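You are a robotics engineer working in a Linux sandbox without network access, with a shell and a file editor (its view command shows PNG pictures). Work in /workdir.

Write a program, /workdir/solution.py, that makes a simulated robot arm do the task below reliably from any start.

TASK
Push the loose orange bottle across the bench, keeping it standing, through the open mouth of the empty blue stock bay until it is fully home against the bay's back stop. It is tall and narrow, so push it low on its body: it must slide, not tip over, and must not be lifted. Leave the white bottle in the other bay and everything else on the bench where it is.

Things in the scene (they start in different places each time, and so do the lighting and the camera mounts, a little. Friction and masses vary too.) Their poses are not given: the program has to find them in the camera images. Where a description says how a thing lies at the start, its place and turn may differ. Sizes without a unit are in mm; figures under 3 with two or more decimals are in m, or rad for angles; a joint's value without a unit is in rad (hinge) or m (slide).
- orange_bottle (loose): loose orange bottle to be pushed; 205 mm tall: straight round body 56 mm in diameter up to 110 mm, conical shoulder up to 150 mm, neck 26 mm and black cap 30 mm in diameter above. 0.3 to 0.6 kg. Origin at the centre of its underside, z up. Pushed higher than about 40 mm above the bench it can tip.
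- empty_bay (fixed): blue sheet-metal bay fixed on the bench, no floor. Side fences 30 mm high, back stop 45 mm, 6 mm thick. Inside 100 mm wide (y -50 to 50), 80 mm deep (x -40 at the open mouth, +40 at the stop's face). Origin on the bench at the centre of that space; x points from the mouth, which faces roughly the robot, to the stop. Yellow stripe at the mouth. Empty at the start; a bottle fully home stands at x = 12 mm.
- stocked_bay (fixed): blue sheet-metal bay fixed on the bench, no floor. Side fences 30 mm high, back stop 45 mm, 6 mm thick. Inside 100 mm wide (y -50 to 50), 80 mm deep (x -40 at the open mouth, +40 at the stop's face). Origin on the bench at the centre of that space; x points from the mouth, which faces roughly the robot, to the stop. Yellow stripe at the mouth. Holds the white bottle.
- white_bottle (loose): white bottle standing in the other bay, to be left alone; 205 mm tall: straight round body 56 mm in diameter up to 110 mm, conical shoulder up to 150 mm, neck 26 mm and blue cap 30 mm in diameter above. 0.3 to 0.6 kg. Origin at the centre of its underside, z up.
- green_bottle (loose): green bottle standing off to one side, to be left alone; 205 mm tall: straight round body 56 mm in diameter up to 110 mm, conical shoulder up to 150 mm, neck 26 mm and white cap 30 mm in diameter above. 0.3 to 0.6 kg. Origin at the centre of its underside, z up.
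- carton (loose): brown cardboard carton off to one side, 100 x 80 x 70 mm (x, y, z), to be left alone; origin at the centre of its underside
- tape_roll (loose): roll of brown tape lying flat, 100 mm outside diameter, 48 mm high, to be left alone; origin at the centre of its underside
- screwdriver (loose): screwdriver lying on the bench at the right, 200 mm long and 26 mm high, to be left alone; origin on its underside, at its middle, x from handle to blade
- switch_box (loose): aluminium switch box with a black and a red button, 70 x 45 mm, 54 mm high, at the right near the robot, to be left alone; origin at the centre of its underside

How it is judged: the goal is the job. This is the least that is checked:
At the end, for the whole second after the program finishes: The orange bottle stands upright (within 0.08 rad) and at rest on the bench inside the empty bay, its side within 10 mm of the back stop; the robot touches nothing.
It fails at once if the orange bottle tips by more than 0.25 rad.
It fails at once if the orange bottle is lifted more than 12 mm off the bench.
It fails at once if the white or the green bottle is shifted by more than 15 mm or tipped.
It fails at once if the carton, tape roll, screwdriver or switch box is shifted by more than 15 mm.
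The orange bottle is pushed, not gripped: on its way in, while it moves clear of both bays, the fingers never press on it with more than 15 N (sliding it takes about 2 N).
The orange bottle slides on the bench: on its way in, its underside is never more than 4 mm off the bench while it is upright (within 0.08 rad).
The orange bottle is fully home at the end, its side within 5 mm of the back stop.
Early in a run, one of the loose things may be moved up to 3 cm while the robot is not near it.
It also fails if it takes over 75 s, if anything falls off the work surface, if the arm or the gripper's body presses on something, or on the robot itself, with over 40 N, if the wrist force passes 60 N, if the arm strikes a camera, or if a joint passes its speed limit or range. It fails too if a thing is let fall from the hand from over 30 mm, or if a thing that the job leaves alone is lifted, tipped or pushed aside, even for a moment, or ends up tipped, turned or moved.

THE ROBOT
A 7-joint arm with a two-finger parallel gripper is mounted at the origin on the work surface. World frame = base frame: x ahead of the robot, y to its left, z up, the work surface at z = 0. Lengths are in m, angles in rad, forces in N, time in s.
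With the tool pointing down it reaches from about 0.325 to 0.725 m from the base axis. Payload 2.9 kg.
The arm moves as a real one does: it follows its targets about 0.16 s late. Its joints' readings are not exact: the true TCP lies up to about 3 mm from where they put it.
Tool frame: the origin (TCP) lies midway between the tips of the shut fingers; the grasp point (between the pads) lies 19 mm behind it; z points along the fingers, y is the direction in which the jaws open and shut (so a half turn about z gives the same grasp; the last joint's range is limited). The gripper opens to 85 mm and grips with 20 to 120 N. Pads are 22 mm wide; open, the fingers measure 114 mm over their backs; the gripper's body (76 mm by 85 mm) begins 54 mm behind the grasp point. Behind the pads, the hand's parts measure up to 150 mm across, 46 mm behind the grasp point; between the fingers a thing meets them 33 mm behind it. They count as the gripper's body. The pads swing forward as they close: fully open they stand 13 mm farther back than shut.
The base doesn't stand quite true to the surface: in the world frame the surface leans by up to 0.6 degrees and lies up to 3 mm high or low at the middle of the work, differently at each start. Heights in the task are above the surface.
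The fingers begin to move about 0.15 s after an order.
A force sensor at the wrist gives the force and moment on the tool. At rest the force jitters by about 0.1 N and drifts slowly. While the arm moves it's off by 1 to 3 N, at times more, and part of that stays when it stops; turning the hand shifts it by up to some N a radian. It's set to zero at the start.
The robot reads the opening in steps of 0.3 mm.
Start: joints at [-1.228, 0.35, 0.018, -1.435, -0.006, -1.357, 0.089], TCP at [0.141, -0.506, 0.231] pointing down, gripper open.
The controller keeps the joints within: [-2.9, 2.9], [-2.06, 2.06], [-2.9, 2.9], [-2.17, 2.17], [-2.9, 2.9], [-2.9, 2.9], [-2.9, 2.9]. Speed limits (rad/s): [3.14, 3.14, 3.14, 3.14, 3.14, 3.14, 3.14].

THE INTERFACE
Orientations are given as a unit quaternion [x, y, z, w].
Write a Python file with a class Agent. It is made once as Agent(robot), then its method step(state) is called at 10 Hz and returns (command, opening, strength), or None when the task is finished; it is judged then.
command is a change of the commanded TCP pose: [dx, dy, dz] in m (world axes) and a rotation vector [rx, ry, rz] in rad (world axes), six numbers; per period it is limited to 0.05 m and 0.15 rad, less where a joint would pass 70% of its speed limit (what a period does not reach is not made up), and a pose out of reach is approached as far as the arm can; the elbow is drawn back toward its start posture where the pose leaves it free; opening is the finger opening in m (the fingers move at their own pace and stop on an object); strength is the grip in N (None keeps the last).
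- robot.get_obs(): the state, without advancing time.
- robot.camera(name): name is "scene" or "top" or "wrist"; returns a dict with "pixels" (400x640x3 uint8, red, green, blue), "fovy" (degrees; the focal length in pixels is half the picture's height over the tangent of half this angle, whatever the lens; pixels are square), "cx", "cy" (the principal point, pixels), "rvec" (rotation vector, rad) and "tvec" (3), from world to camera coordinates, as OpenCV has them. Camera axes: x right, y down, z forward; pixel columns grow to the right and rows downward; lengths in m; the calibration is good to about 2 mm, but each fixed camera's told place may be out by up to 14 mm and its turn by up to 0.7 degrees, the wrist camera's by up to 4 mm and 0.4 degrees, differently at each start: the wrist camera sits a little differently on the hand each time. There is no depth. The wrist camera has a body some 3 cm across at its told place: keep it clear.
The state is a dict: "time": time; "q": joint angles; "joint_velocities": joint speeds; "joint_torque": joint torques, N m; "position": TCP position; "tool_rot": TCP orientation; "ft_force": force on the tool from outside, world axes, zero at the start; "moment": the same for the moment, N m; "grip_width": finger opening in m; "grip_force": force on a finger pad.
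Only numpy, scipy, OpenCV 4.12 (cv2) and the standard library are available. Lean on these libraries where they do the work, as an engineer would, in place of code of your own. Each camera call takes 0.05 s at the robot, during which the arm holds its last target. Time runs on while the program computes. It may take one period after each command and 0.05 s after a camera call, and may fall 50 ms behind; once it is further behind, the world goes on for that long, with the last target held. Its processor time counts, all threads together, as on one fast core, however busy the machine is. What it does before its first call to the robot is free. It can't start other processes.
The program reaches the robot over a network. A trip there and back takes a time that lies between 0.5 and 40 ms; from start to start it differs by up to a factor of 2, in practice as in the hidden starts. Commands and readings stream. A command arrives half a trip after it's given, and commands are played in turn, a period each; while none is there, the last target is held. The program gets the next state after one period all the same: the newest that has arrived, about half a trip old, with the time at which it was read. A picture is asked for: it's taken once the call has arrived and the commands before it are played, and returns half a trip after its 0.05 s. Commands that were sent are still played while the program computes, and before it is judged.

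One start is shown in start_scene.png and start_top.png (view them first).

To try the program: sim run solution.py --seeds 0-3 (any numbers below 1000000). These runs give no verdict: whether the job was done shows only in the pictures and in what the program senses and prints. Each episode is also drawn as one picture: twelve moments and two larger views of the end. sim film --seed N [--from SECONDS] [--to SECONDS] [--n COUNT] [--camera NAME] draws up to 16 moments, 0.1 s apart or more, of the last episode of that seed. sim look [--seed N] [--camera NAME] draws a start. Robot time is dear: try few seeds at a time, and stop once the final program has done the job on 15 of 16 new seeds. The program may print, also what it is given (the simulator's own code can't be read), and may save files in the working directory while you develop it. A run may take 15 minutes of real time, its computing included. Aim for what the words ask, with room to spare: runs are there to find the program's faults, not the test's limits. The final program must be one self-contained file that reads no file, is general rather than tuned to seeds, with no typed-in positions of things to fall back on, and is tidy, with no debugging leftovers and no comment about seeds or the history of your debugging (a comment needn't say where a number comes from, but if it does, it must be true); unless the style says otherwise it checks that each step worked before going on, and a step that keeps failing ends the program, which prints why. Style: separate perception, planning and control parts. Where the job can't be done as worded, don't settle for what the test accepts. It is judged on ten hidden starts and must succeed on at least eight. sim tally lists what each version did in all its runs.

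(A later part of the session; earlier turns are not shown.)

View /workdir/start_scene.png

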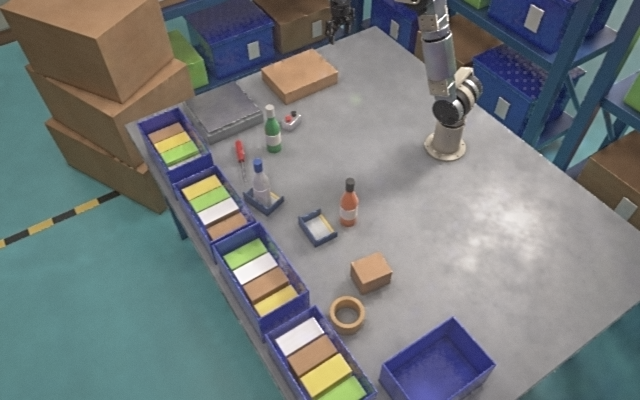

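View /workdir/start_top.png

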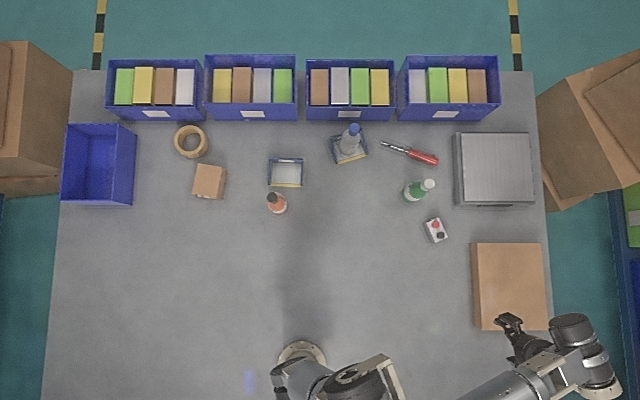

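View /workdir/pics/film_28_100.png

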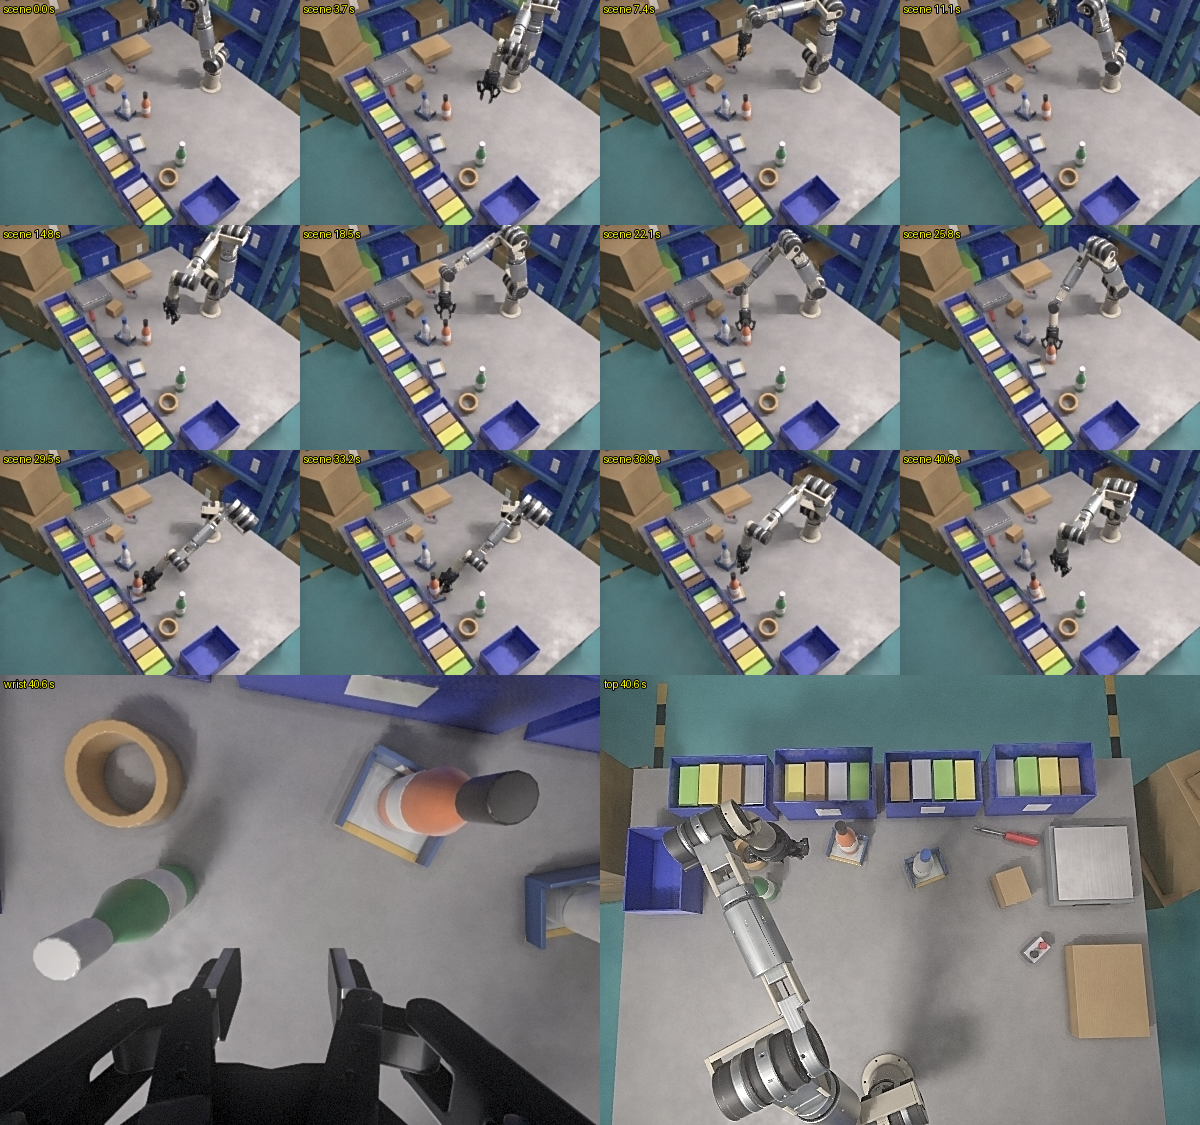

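```bash
cd /workdir && md5sum solution.py && sim run solution.py --seeds 200-203 | tee dev/final1.txt
```

```text
0b7dac35bb3fa6f3cefe1bb9a3490a16  solution.py
seed 200: ran (48.44 s, 2.67 s of it while the program computed)
  peaks (forces smoothed over 0.04 s; joint_speed as a share of its limit): {'wrist_N': 13.54, 'joint_speed': 0.41}
  printed:
    Done: the bottle is home (gap to the back stop seen as 0.7 mm).
seed 201: ran (41.67 s, 1.76 s of it while the program computed)
  peaks (forces smoothed over 0.04 s; joint_speed as a share of its limit): {'wrist_N': 11.0, 'joint_speed': 0.29}
  printed:
    Done: the bottle is home (gap to the back stop seen as 0.9 mm).
seed 202: ran (41.29 s, 1.86 s of it while the program computed)
  peaks (forces smoothed over 0.04 s; joint_speed as a share of its limit): {'wrist_N': 15.48, 'joint_speed': 0.44}
  printed:
    Done: the bottle is home (gap to the back stop seen as -0.6 mm).
seed 203: ran (49.76 s, 1.5 s of it while the program computed)
  peaks (forces smoothed over 0.04 s; joint_speed as a share of its limit): {'wrist_N': 9.62, 'joint_speed': 0.37}
  printed:
    Done: the bottle is home (gap to the back stop seen as 0.4 mm).
seed 200 drawn, picture: /workdir/pics/film_32_200.png
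seed 201 drawn, picture: /workdir/pics/film_32_201.png
seed 202 drawn, picture: /workdir/pics/film_32_202.png
seed 203 drawn, picture: /workdir/pics/film_32_203.png
4 run
```

```bash
cd /workdir && cat > dev/sheet.py <<'F'
# per film: first scene frame, last scene frame, their difference (x2), end wrist view
import sys,cv2,numpy as np
rows=[]
for f in sys.argv[1:]:
    im=cv2.imread(f);a=im[0:225,0:300];b=im[450:675,900:1200]
    c=lambda x:cv2.resize(x[50:215,70:235],(400,400),interpolation=cv2.INTER_CUBIC)
    d=np.uint8(np.clip(cv2.absdiff(c(a),c(b)).astype(int)*3,0,255))
    rows.append(np.hstack([c(a),c(b),d,cv2.resize(im[675:,0:600],(533,400))]))
cv2.imwrite('m.png',np.vstack(rows))
F
python3 dev/sheet.py pics/film_32_20[0-3].png
```

View /workdir/m.png

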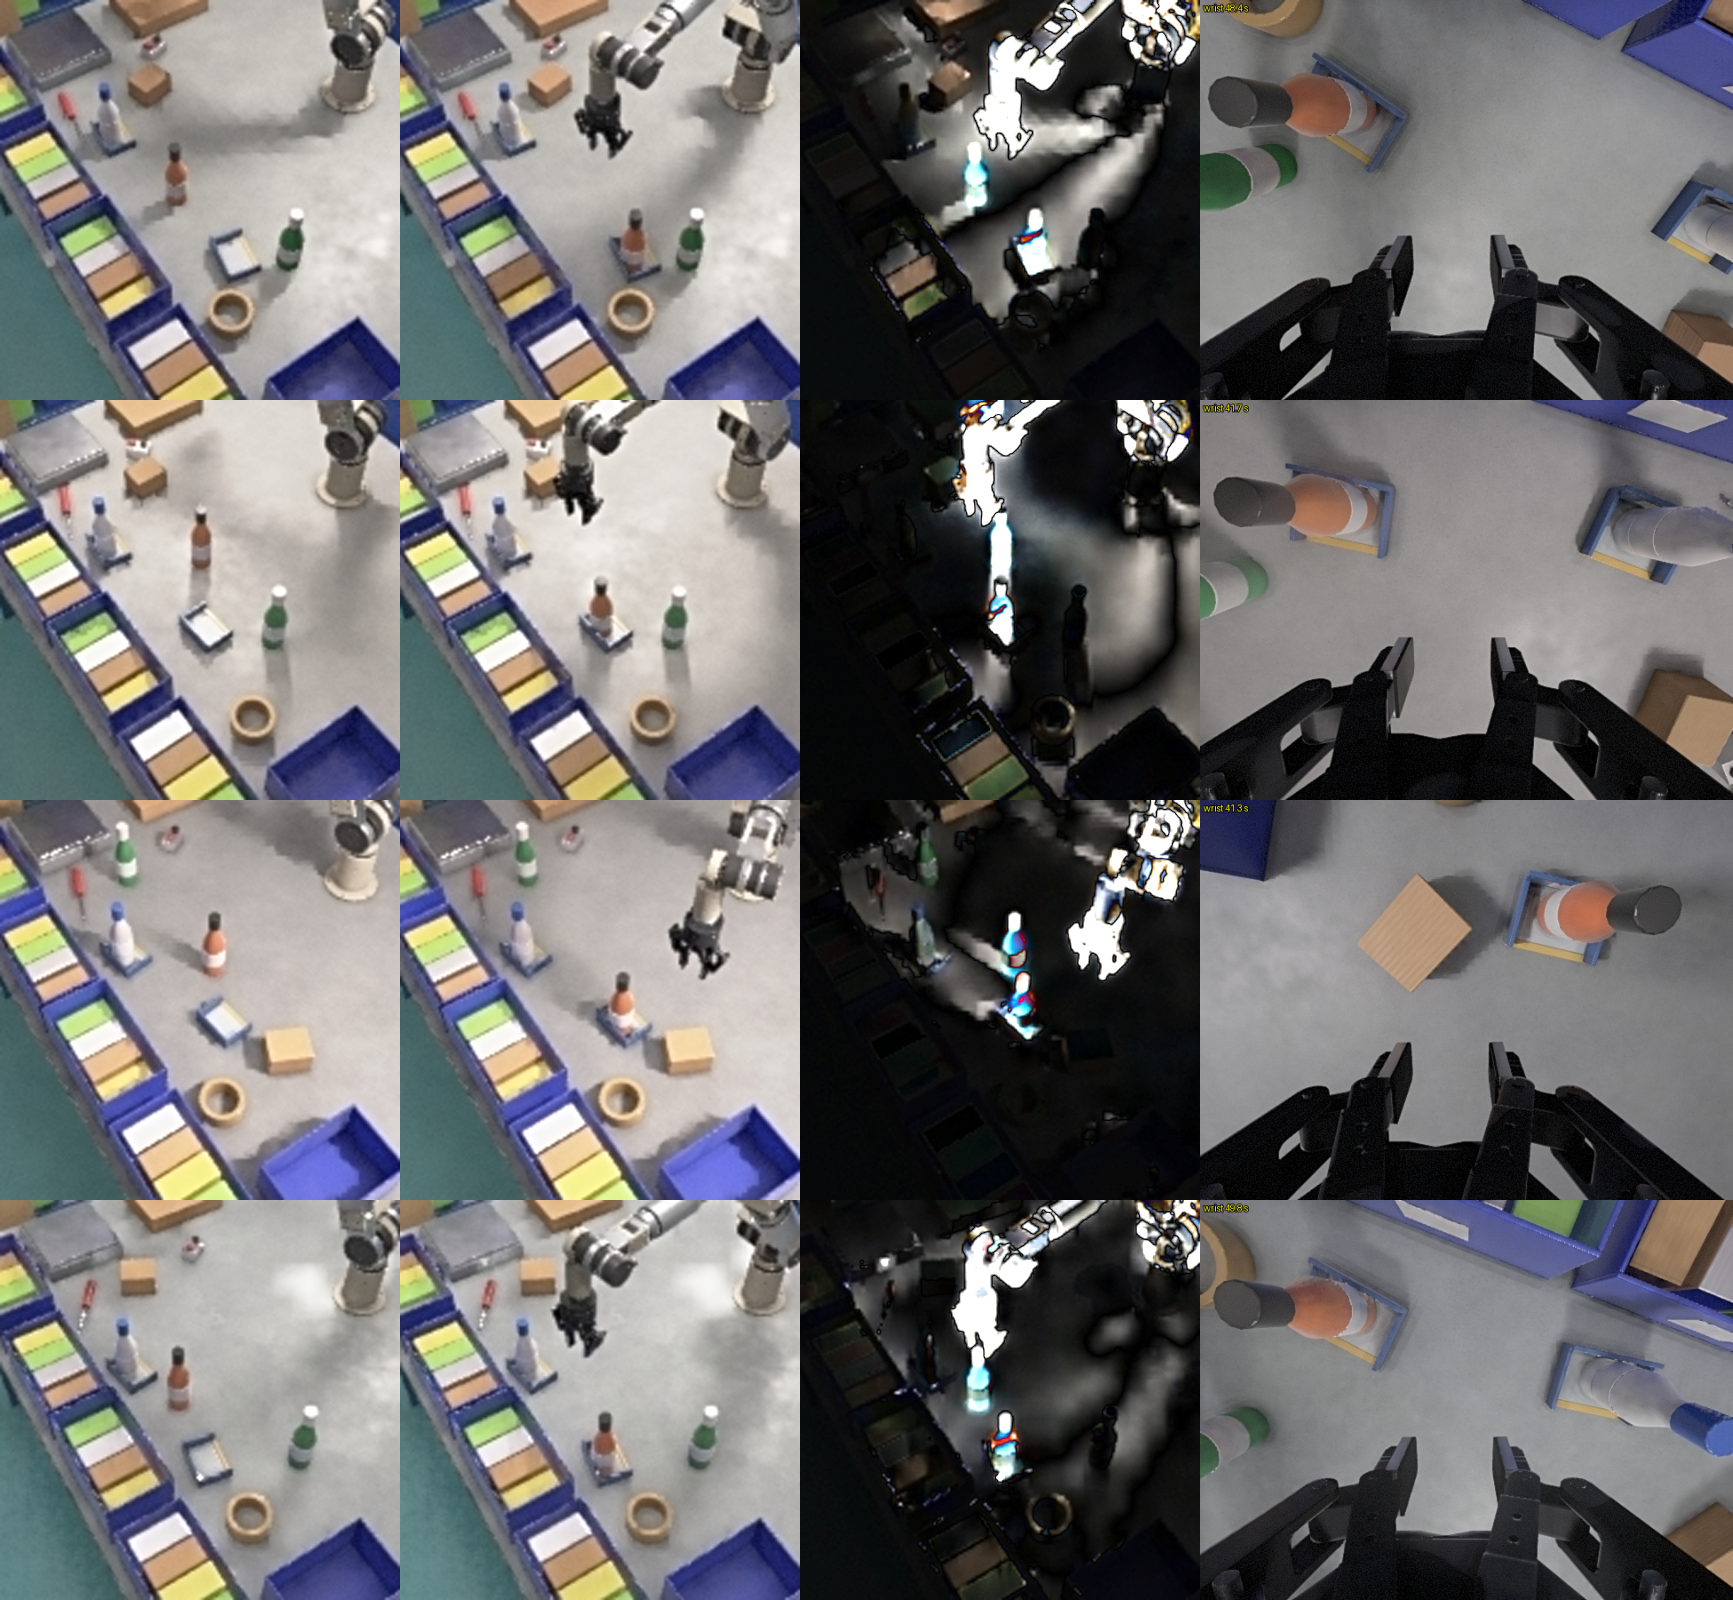

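```bash
cd /workdir && sim run solution.py --seeds 204-207 | tee dev/final2.txt; python3 dev/sheet.py $(grep -o '/workdir/pics/film.*png' dev/final2.txt)
```

View /workdir/m.png

```text
seed 204: ran (50.8 s, 2.17 s of it while the program computed)
  peaks (forces smoothed over 0.04 s; joint_speed as a share of its limit): {'wrist_N': 13.67, 'joint_speed': 0.3}
  printed:
    Done: the bottle is home (gap to the back stop seen as -0.2 mm).
seed 205: ran (41.65 s, 1.67 s of it while the program computed)
  peaks (forces smoothed over 0.04 s; joint_speed as a share of its limit): {'wrist_N': 9.5, 'joint_speed': 0.47}
  printed:
    Done: the bottle is home (gap to the back stop seen as -0.5 mm).
seed 206: ran (39.78 s, 1.78 s of it while the program computed)
  peaks (forces smoothed over 0.04 s; joint_speed as a share of its limit): {'wrist_N': 10.15, 'joint_speed': 0.54}
  printed:
    Done: the bottle is home (gap to the back stop seen as 3.1 mm).
seed 207: ran (49.03 s, 1.81 s of it while the program computed)
  peaks (forces smoothed over 0.04 s; joint_speed as a share of its limit): {'wrist_N': 12.17, 'joint_speed': 0.32}
  printed:
    Done: the bottle is home (gap to the back stop seen as -1.2 mm).
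seed 204 drawn, picture: /workdir/pics/film_36_204.png
seed 205 drawn, picture: /workdir/pics/film_36_205.png
seed 206 drawn, picture: /workdir/pics/film_36_206.png
seed 207 drawn, picture: /workdir/pics/film_36_207.png
4 run
```

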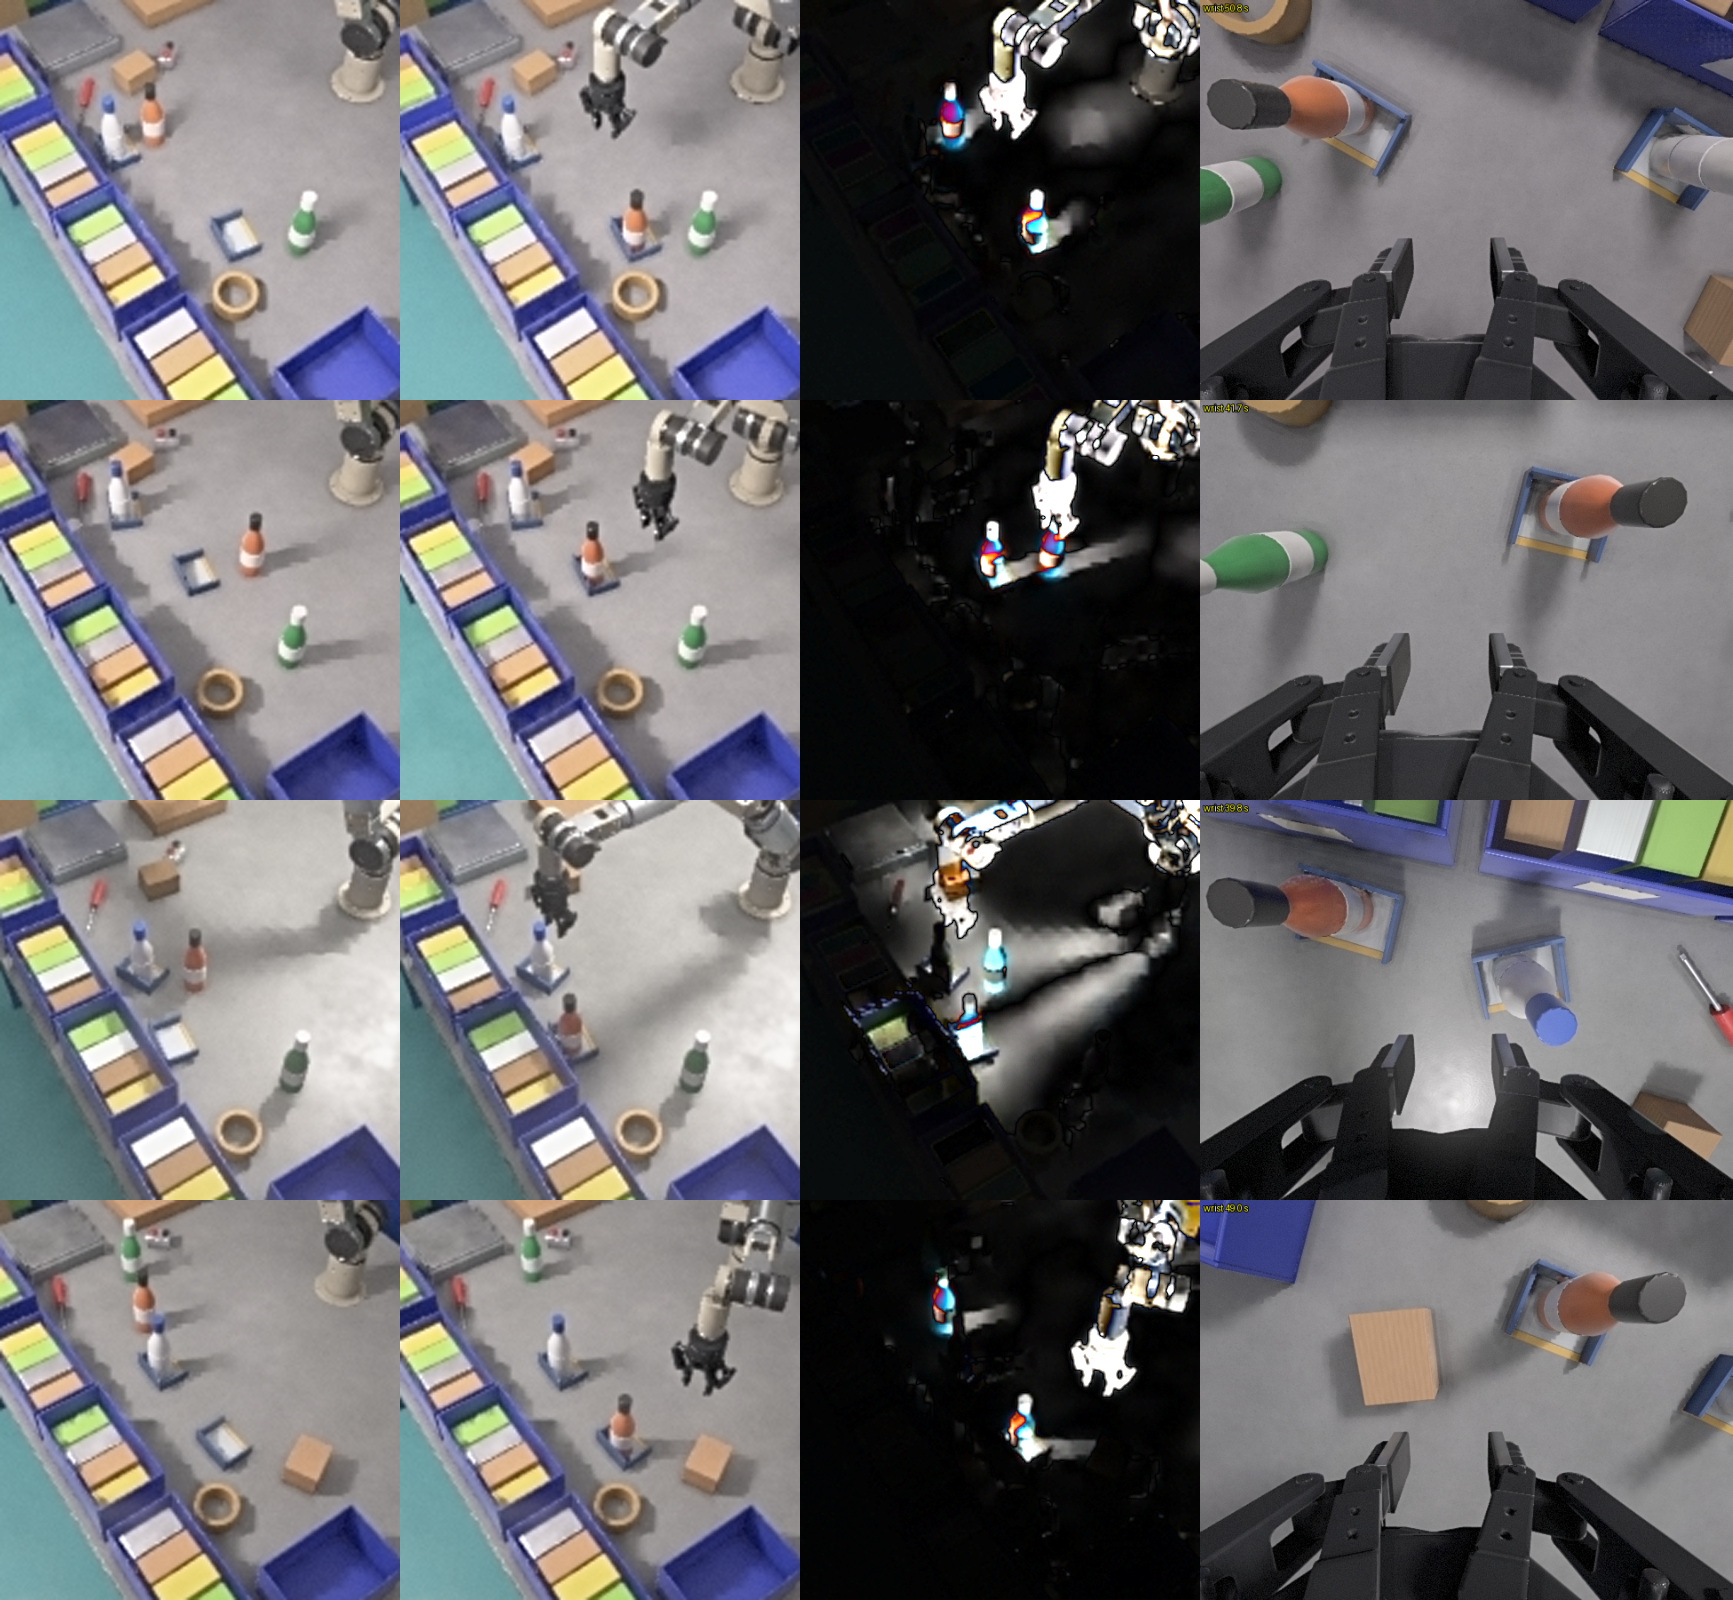

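```bash
cd /workdir && sim film --seed 206 --from 31 --to 35.5 --n 16 --camera wrist
```

```text
picture: /workdir/pics/part_4_206.png
```

View /workdir/pics/part_4_206.png

```bash
cd /workdir && sim film --seed 206 --from 39.6 --to 39.7 --n 1 --camera wrist; python3 -c "
import cv2;print(cv2.imread('pics/part_5_206.png').shape)"
```

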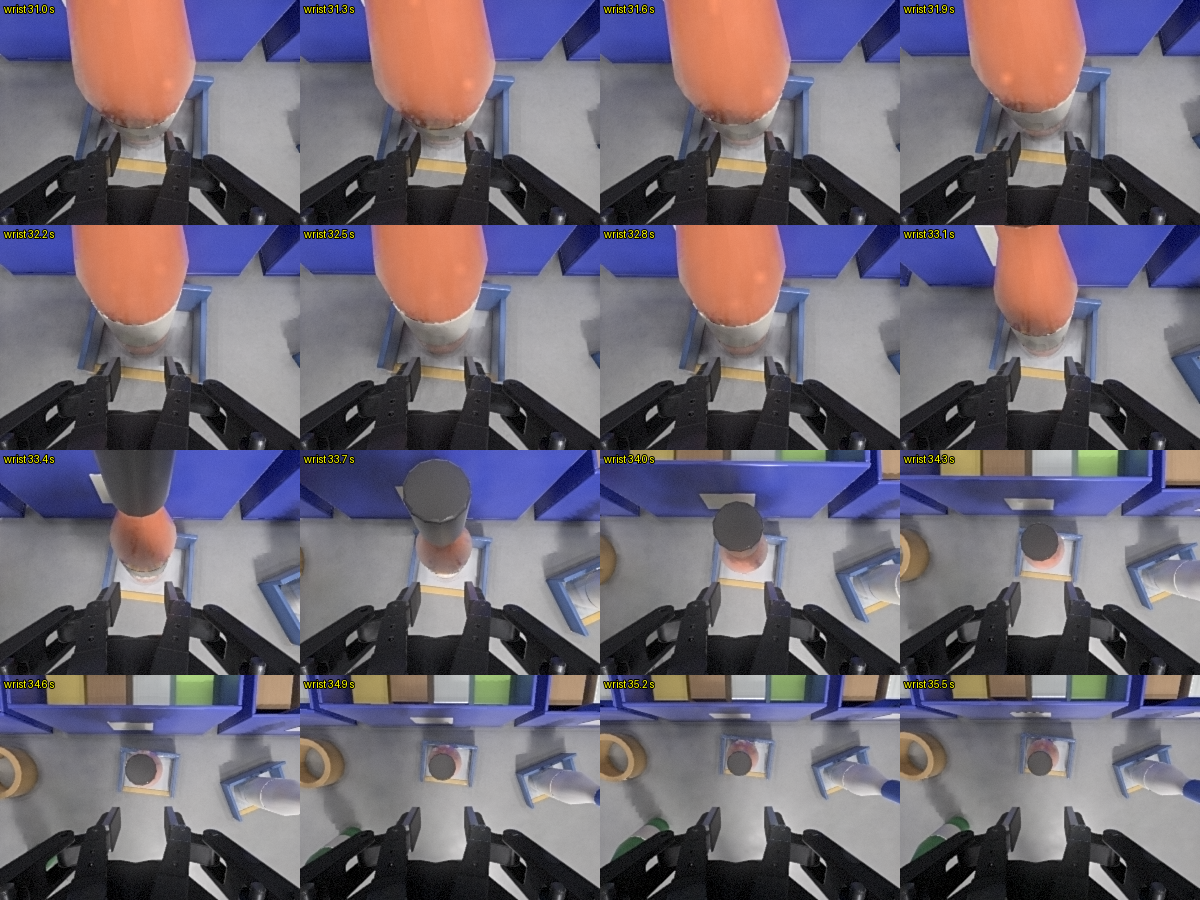

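```text
picture: /workdir/pics/part_5_206.png
(450, 1200, 3)
```

```bash
cd /workdir && python3 -c "
import cv2,numpy as np
a=cv2.imread('pics/film_36_206.png')[675:,:600][50:200,80:260]
b=cv2.imread('pics/film_32_201.png')[675:,:600][50:200,70:250]
cv2.imwrite('m.png',np.hstack([cv2.resize(x,None,fx=5,fy=5,interpolation=cv2.INTER_CUBIC) for x in (a,b)]))"
```

View /workdir/m.png

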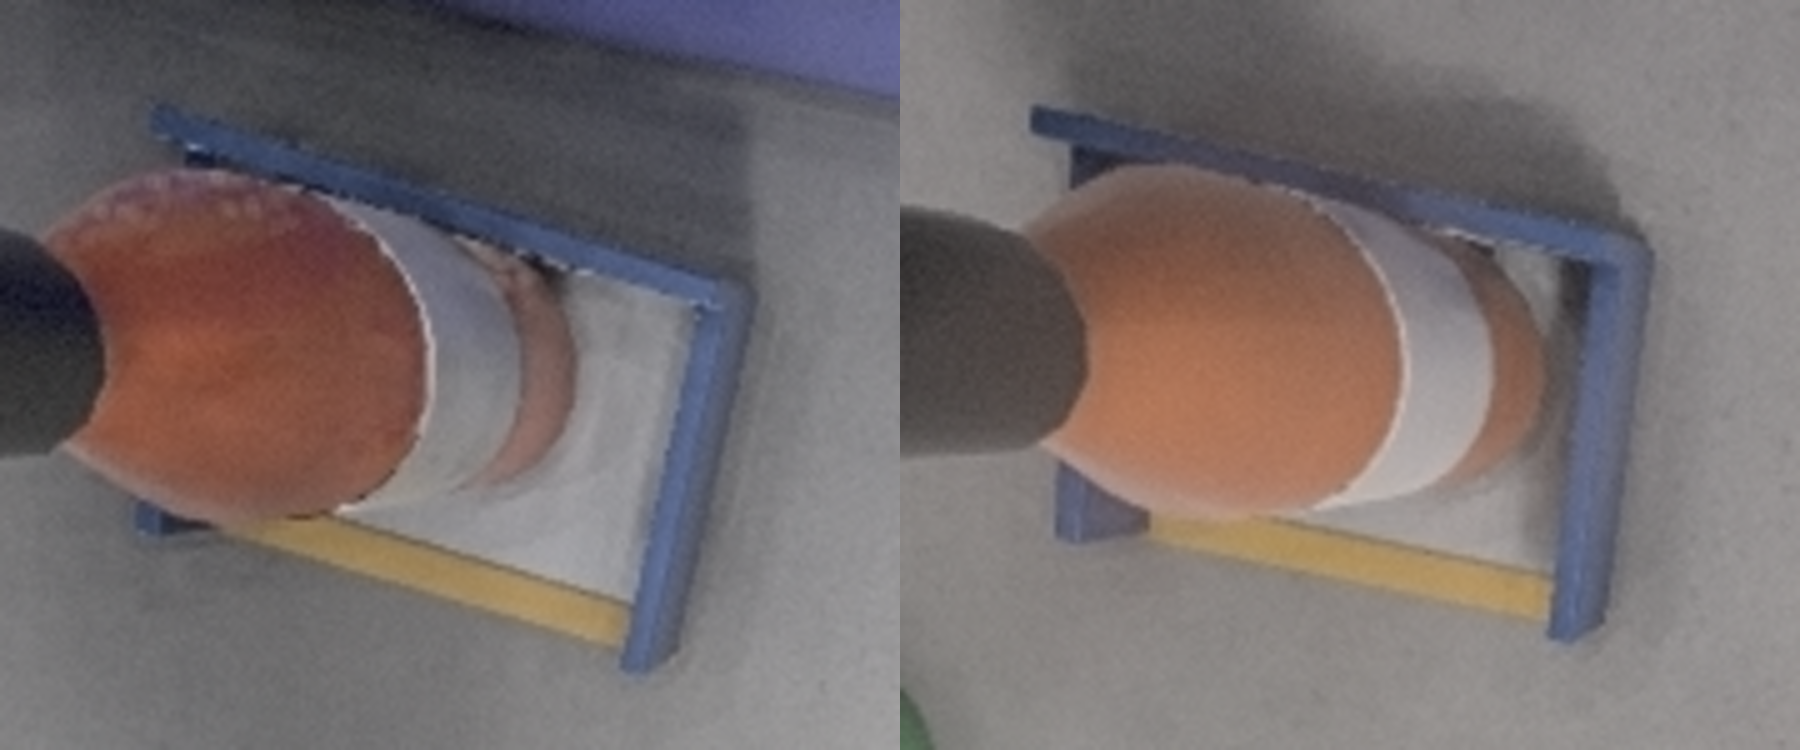

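```bash
cd /workdir && sim run solution.py --seeds 208-211 | tee dev/final3.txt; python3 dev/sheet.py $(grep -o '/workdir/pics/film.*png' dev/final3.txt)
```

View /workdir/m.png

```text
seed 208: ran (41.88 s, 1.88 s of it while the program computed)
  peaks (forces smoothed over 0.04 s; joint_speed as a share of its limit): {'wrist_N': 14.99, 'joint_speed': 0.42}
  printed:
    Done: the bottle is home (gap to the back stop seen as -0.0 mm).
seed 209: ran (46.54 s, 2.07 s of it while the program computed)
  peaks (forces smoothed over 0.04 s; joint_speed as a share of its limit): {'wrist_N': 9.85, 'joint_speed': 0.36}
  printed:
    Done: the bottle is home (gap to the back stop seen as -1.6 mm).
seed 210: ran (49.55 s, 1.59 s of it while the program computed)
  peaks (forces smoothed over 0.04 s; joint_speed as a share of its limit): {'wrist_N': 7.8, 'joint_speed': 0.55}
  printed:
    Done: the bottle is home (gap to the back stop seen as -0.8 mm).
seed 211: ran (50.71 s, 1.68 s of it while the program computed)
  peaks (forces smoothed over 0.04 s; joint_speed as a share of its limit): {'wrist_N': 9.56, 'joint_speed': 0.58}
  printed:
    Done: the bottle is home (gap to the back stop seen as -0.3 mm).
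seed 208 drawn, picture: /workdir/pics/film_40_208.png
seed 209 drawn, picture: /workdir/pics/film_40_209.png
seed 210 drawn, picture: /workdir/pics/film_40_210.png
seed 211 drawn, picture: /workdir/pics/film_40_211.png
4 run
```

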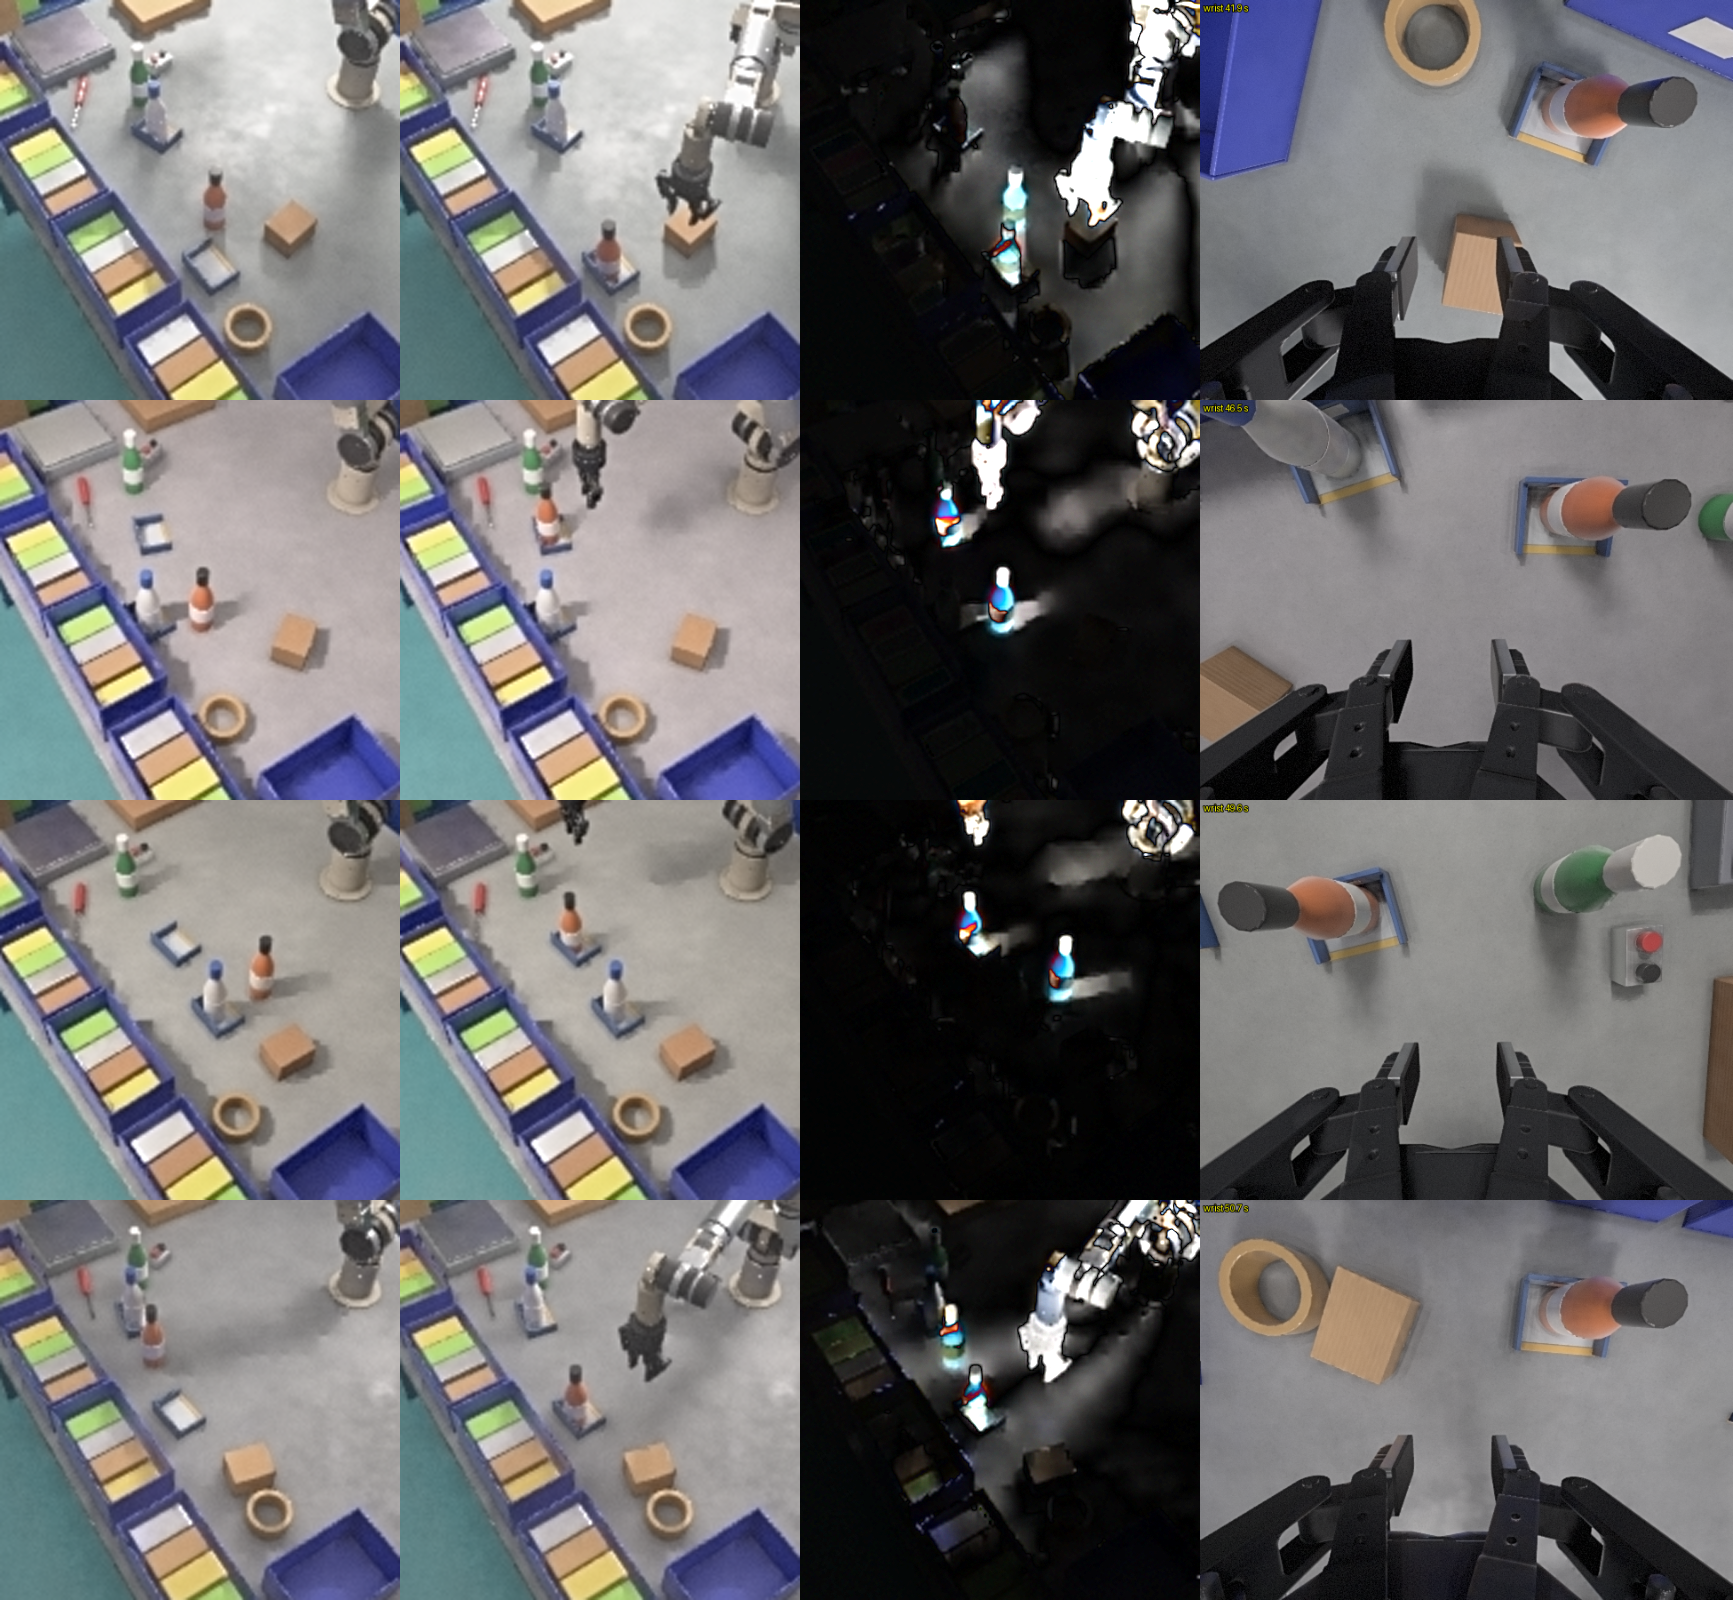

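```bash
cd /workdir && sim run solution.py --seeds 212-215 | tee dev/final4.txt; python3 dev/sheet.py $(grep -o '/workdir/pics/film.*png' dev/final4.txt)
```

View /workdir/m.png

```text
seed 212: ran (42.92 s, 1.82 s of it while the program computed)
  peaks (forces smoothed over 0.04 s; joint_speed as a share of its limit): {'wrist_N': 7.42, 'joint_speed': 0.66}
  printed:
    Done: the bottle is home (gap to the back stop seen as -0.8 mm).
seed 213: ran (35.11 s, 2.08 s of it while the program computed)
  peaks (forces smoothed over 0.04 s; joint_speed as a share of its limit): {'wrist_N': 18.49, 'joint_speed': 0.28}
  printed:
    Done: the bottle is home (gap to the back stop seen as 0.4 mm).
seed 214: ran (38.8 s, 1.87 s of it while the program computed)
  peaks (forces smoothed over 0.04 s; joint_speed as a share of its limit): {'wrist_N': 16.72, 'joint_speed': 0.27}
  printed:
    Done: the bottle is home (gap to the back stop seen as -0.1 mm).
seed 215: ran (41.58 s, 2.08 s of it while the program computed)
  peaks (forces smoothed over 0.04 s; joint_speed as a share of its limit): {'wrist_N': 9.82, 'joint_speed': 0.4}
  printed:
    Done: the bottle is home (gap to the back stop seen as -0.7 mm).
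seed 212 drawn, picture: /workdir/pics/film_44_212.png
seed 213 drawn, picture: /workdir/pics/film_44_213.png
seed 214 drawn, picture: /workdir/pics/film_44_214.png
seed 215 drawn, picture: /workdir/pics/film_44_215.png
4 run
```

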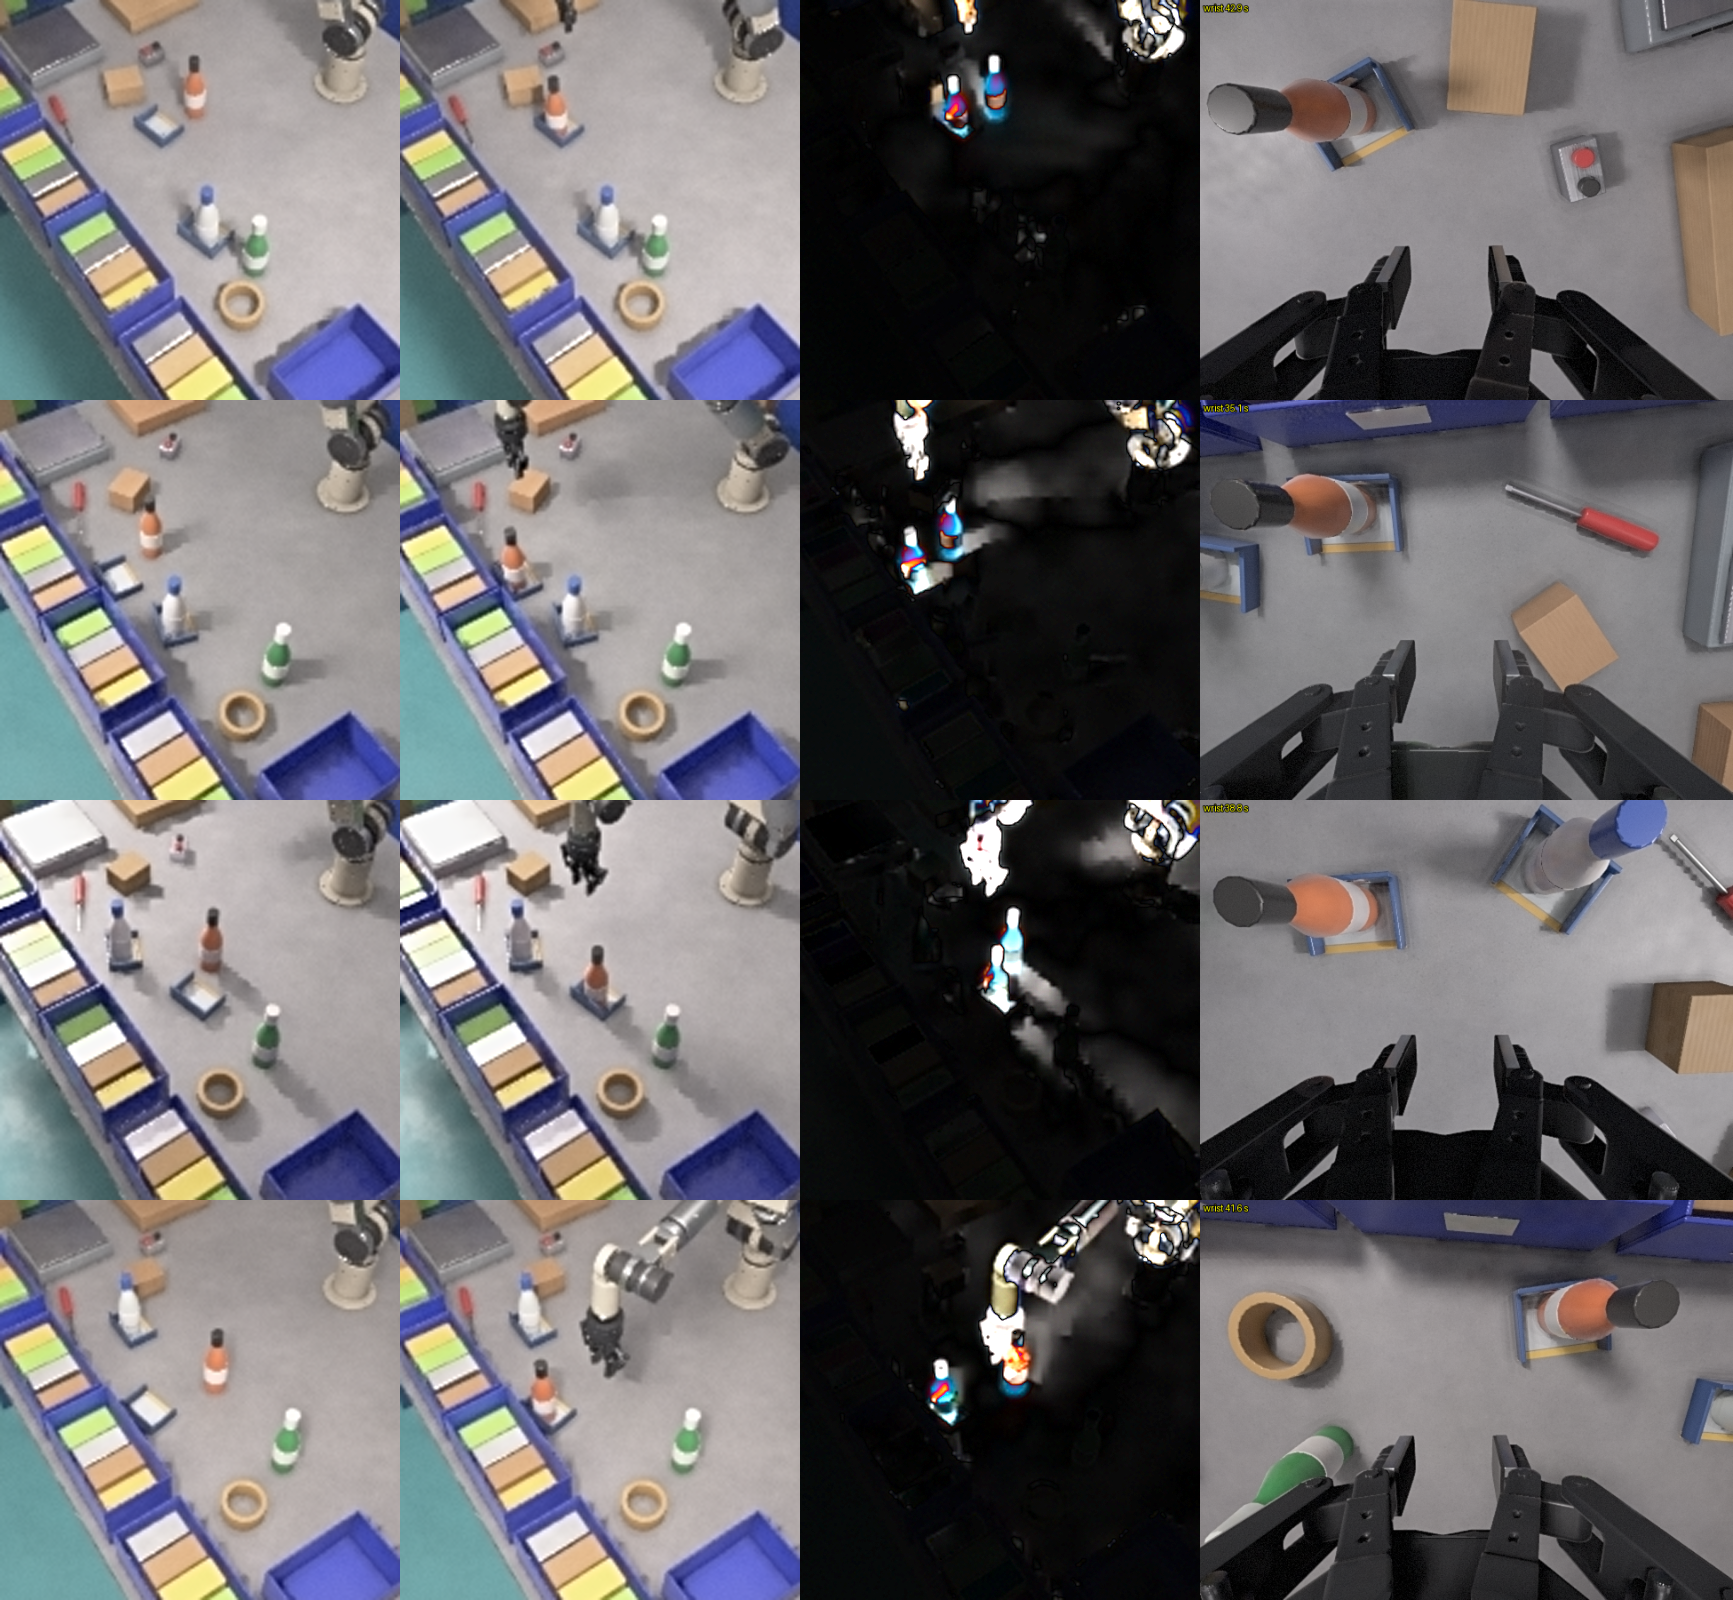

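```bash
cd /workdir && f=$(sim film --seed 212 --from 0 --to 42.8 --n 2 --camera top | grep -o '/workdir.*png'); python3 -c "
import cv2,numpy as np
im=cv2.imread('$f');print(im.shape)
a,b=im[:450,:600],im[:450,600:1200]
c=lambda x:cv2.resize(x[120:320,330:530],None,fx=3,fy=3,interpolation=cv2.INTER_CUBIC)
cv2.imwrite('m.png',np.hstack([c(a),c(b),np.uint8(np.clip(cv2.absdiff(c(a),c(b)).astype(int)*3,0,255))]))"; sim tally; md5sum solution.py; grep -n -i "seed\|debug\|open(\|pickle" solution.py; awk 'length>100' solution.py | wc -l
```

View /workdir/m.png

```text
(450, 1200, 3)
versions 1-1: 1 runs
version 2, dev/probe3.py: 1 runs, on seeds 9; peak wrist force 2 N, highest fall 0 mm, largest shift of a thing to be left alone 0 mm
version 3, dev/probe2.py: 5 runs, on seeds 3,13-14,16,25; peak wrist force 2 N, highest fall 0 mm, largest shift of a thing to be left alone 0 mm
version 4, dev/logged.py: 1 runs, on seeds 3; peak wrist force 3 N, highest fall 0 mm, largest shift of a thing to be left alone 0 mm
version 5, dev/logged.py: 1 runs, on seeds 3; peak wrist force 26 N, highest fall 0 mm, largest shift of a thing to be left alone 0 mm
version 6, dev/logged.py: 3 runs, on seeds 9,16,25; peak wrist force 11 N, highest fall 0 mm, largest shift of a thing to be left alone 0 mm
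version 7, dev/logged.py: 3 runs, on seeds 2,34,73; peak wrist force 4 N, highest fall 0 mm, largest shift of a thing to be left alone 0 mm
version 8, dev/logged.py: 3 runs, on seeds 2,34,73; peak wrist force 61 N, highest fall 0 mm, largest shift of a thing to be left alone 0 mm
version 9, dev/logged.py: 2 runs, on seeds 66,73; peak wrist force 8 N, highest fall 0 mm, largest shift of a thing to be left alone 0 mm
version 10, dev/logged.py: 3 runs, on seeds 6,13,73; peak wrist force 13 N, highest fall 0 mm, largest shift of a thing to be left alone 0 mm
version 11, dev/logged.py: 4 runs, on seeds 100-103; peak wrist force 39 N, highest fall 19 mm, largest shift of a thing to be left alone 23 mm
version 12, dev/logged.py: 1 runs, on seeds 100; peak wrist force 11 N, highest fall 0 mm, largest shift of a thing to be left alone 0 mm
version 13, solution.py as it stands: 16 runs, on seeds 200-215; peak wrist force 18 N, highest fall 0 mm, largest shift of a thing to be left alone 0 mm
0b7dac35bb3fa6f3cefe1bb9a3490a16  solution.py
0
```

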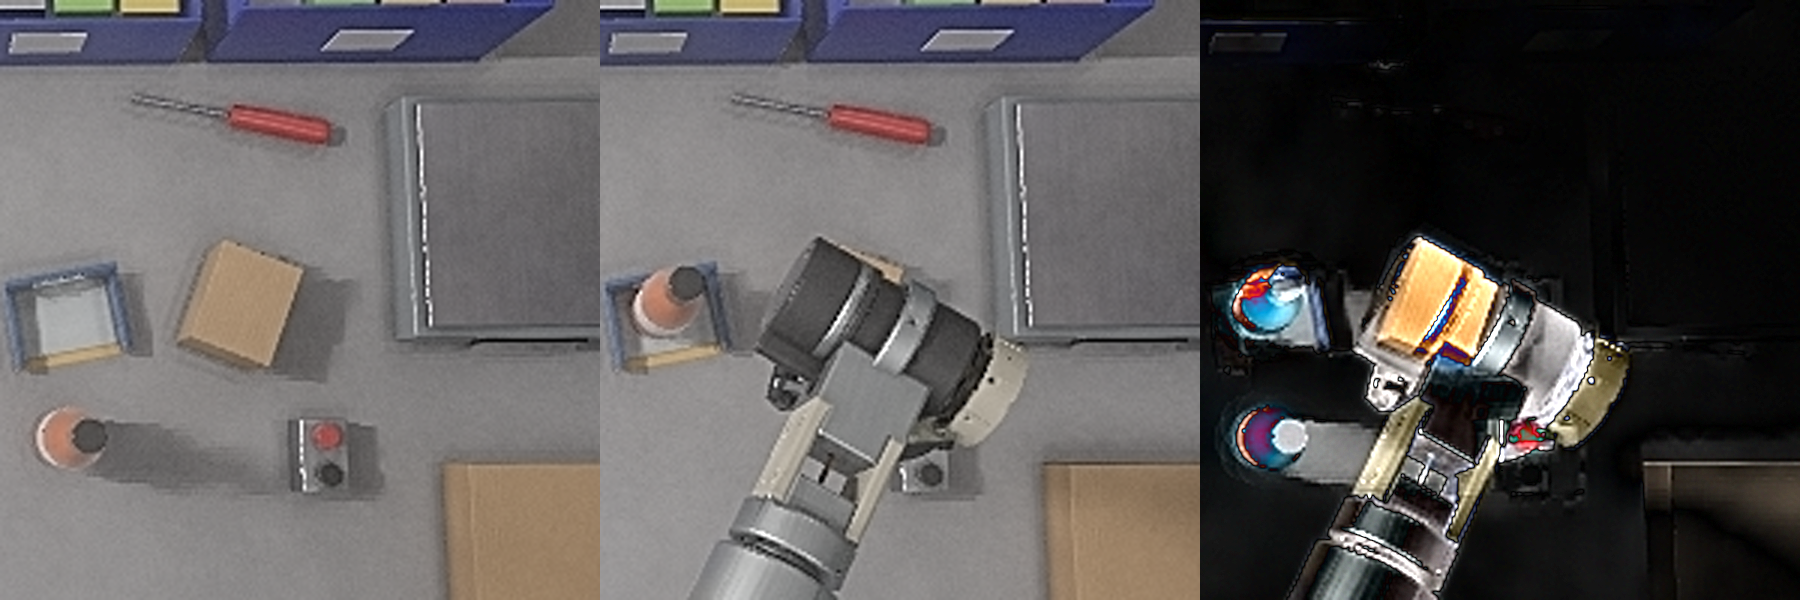

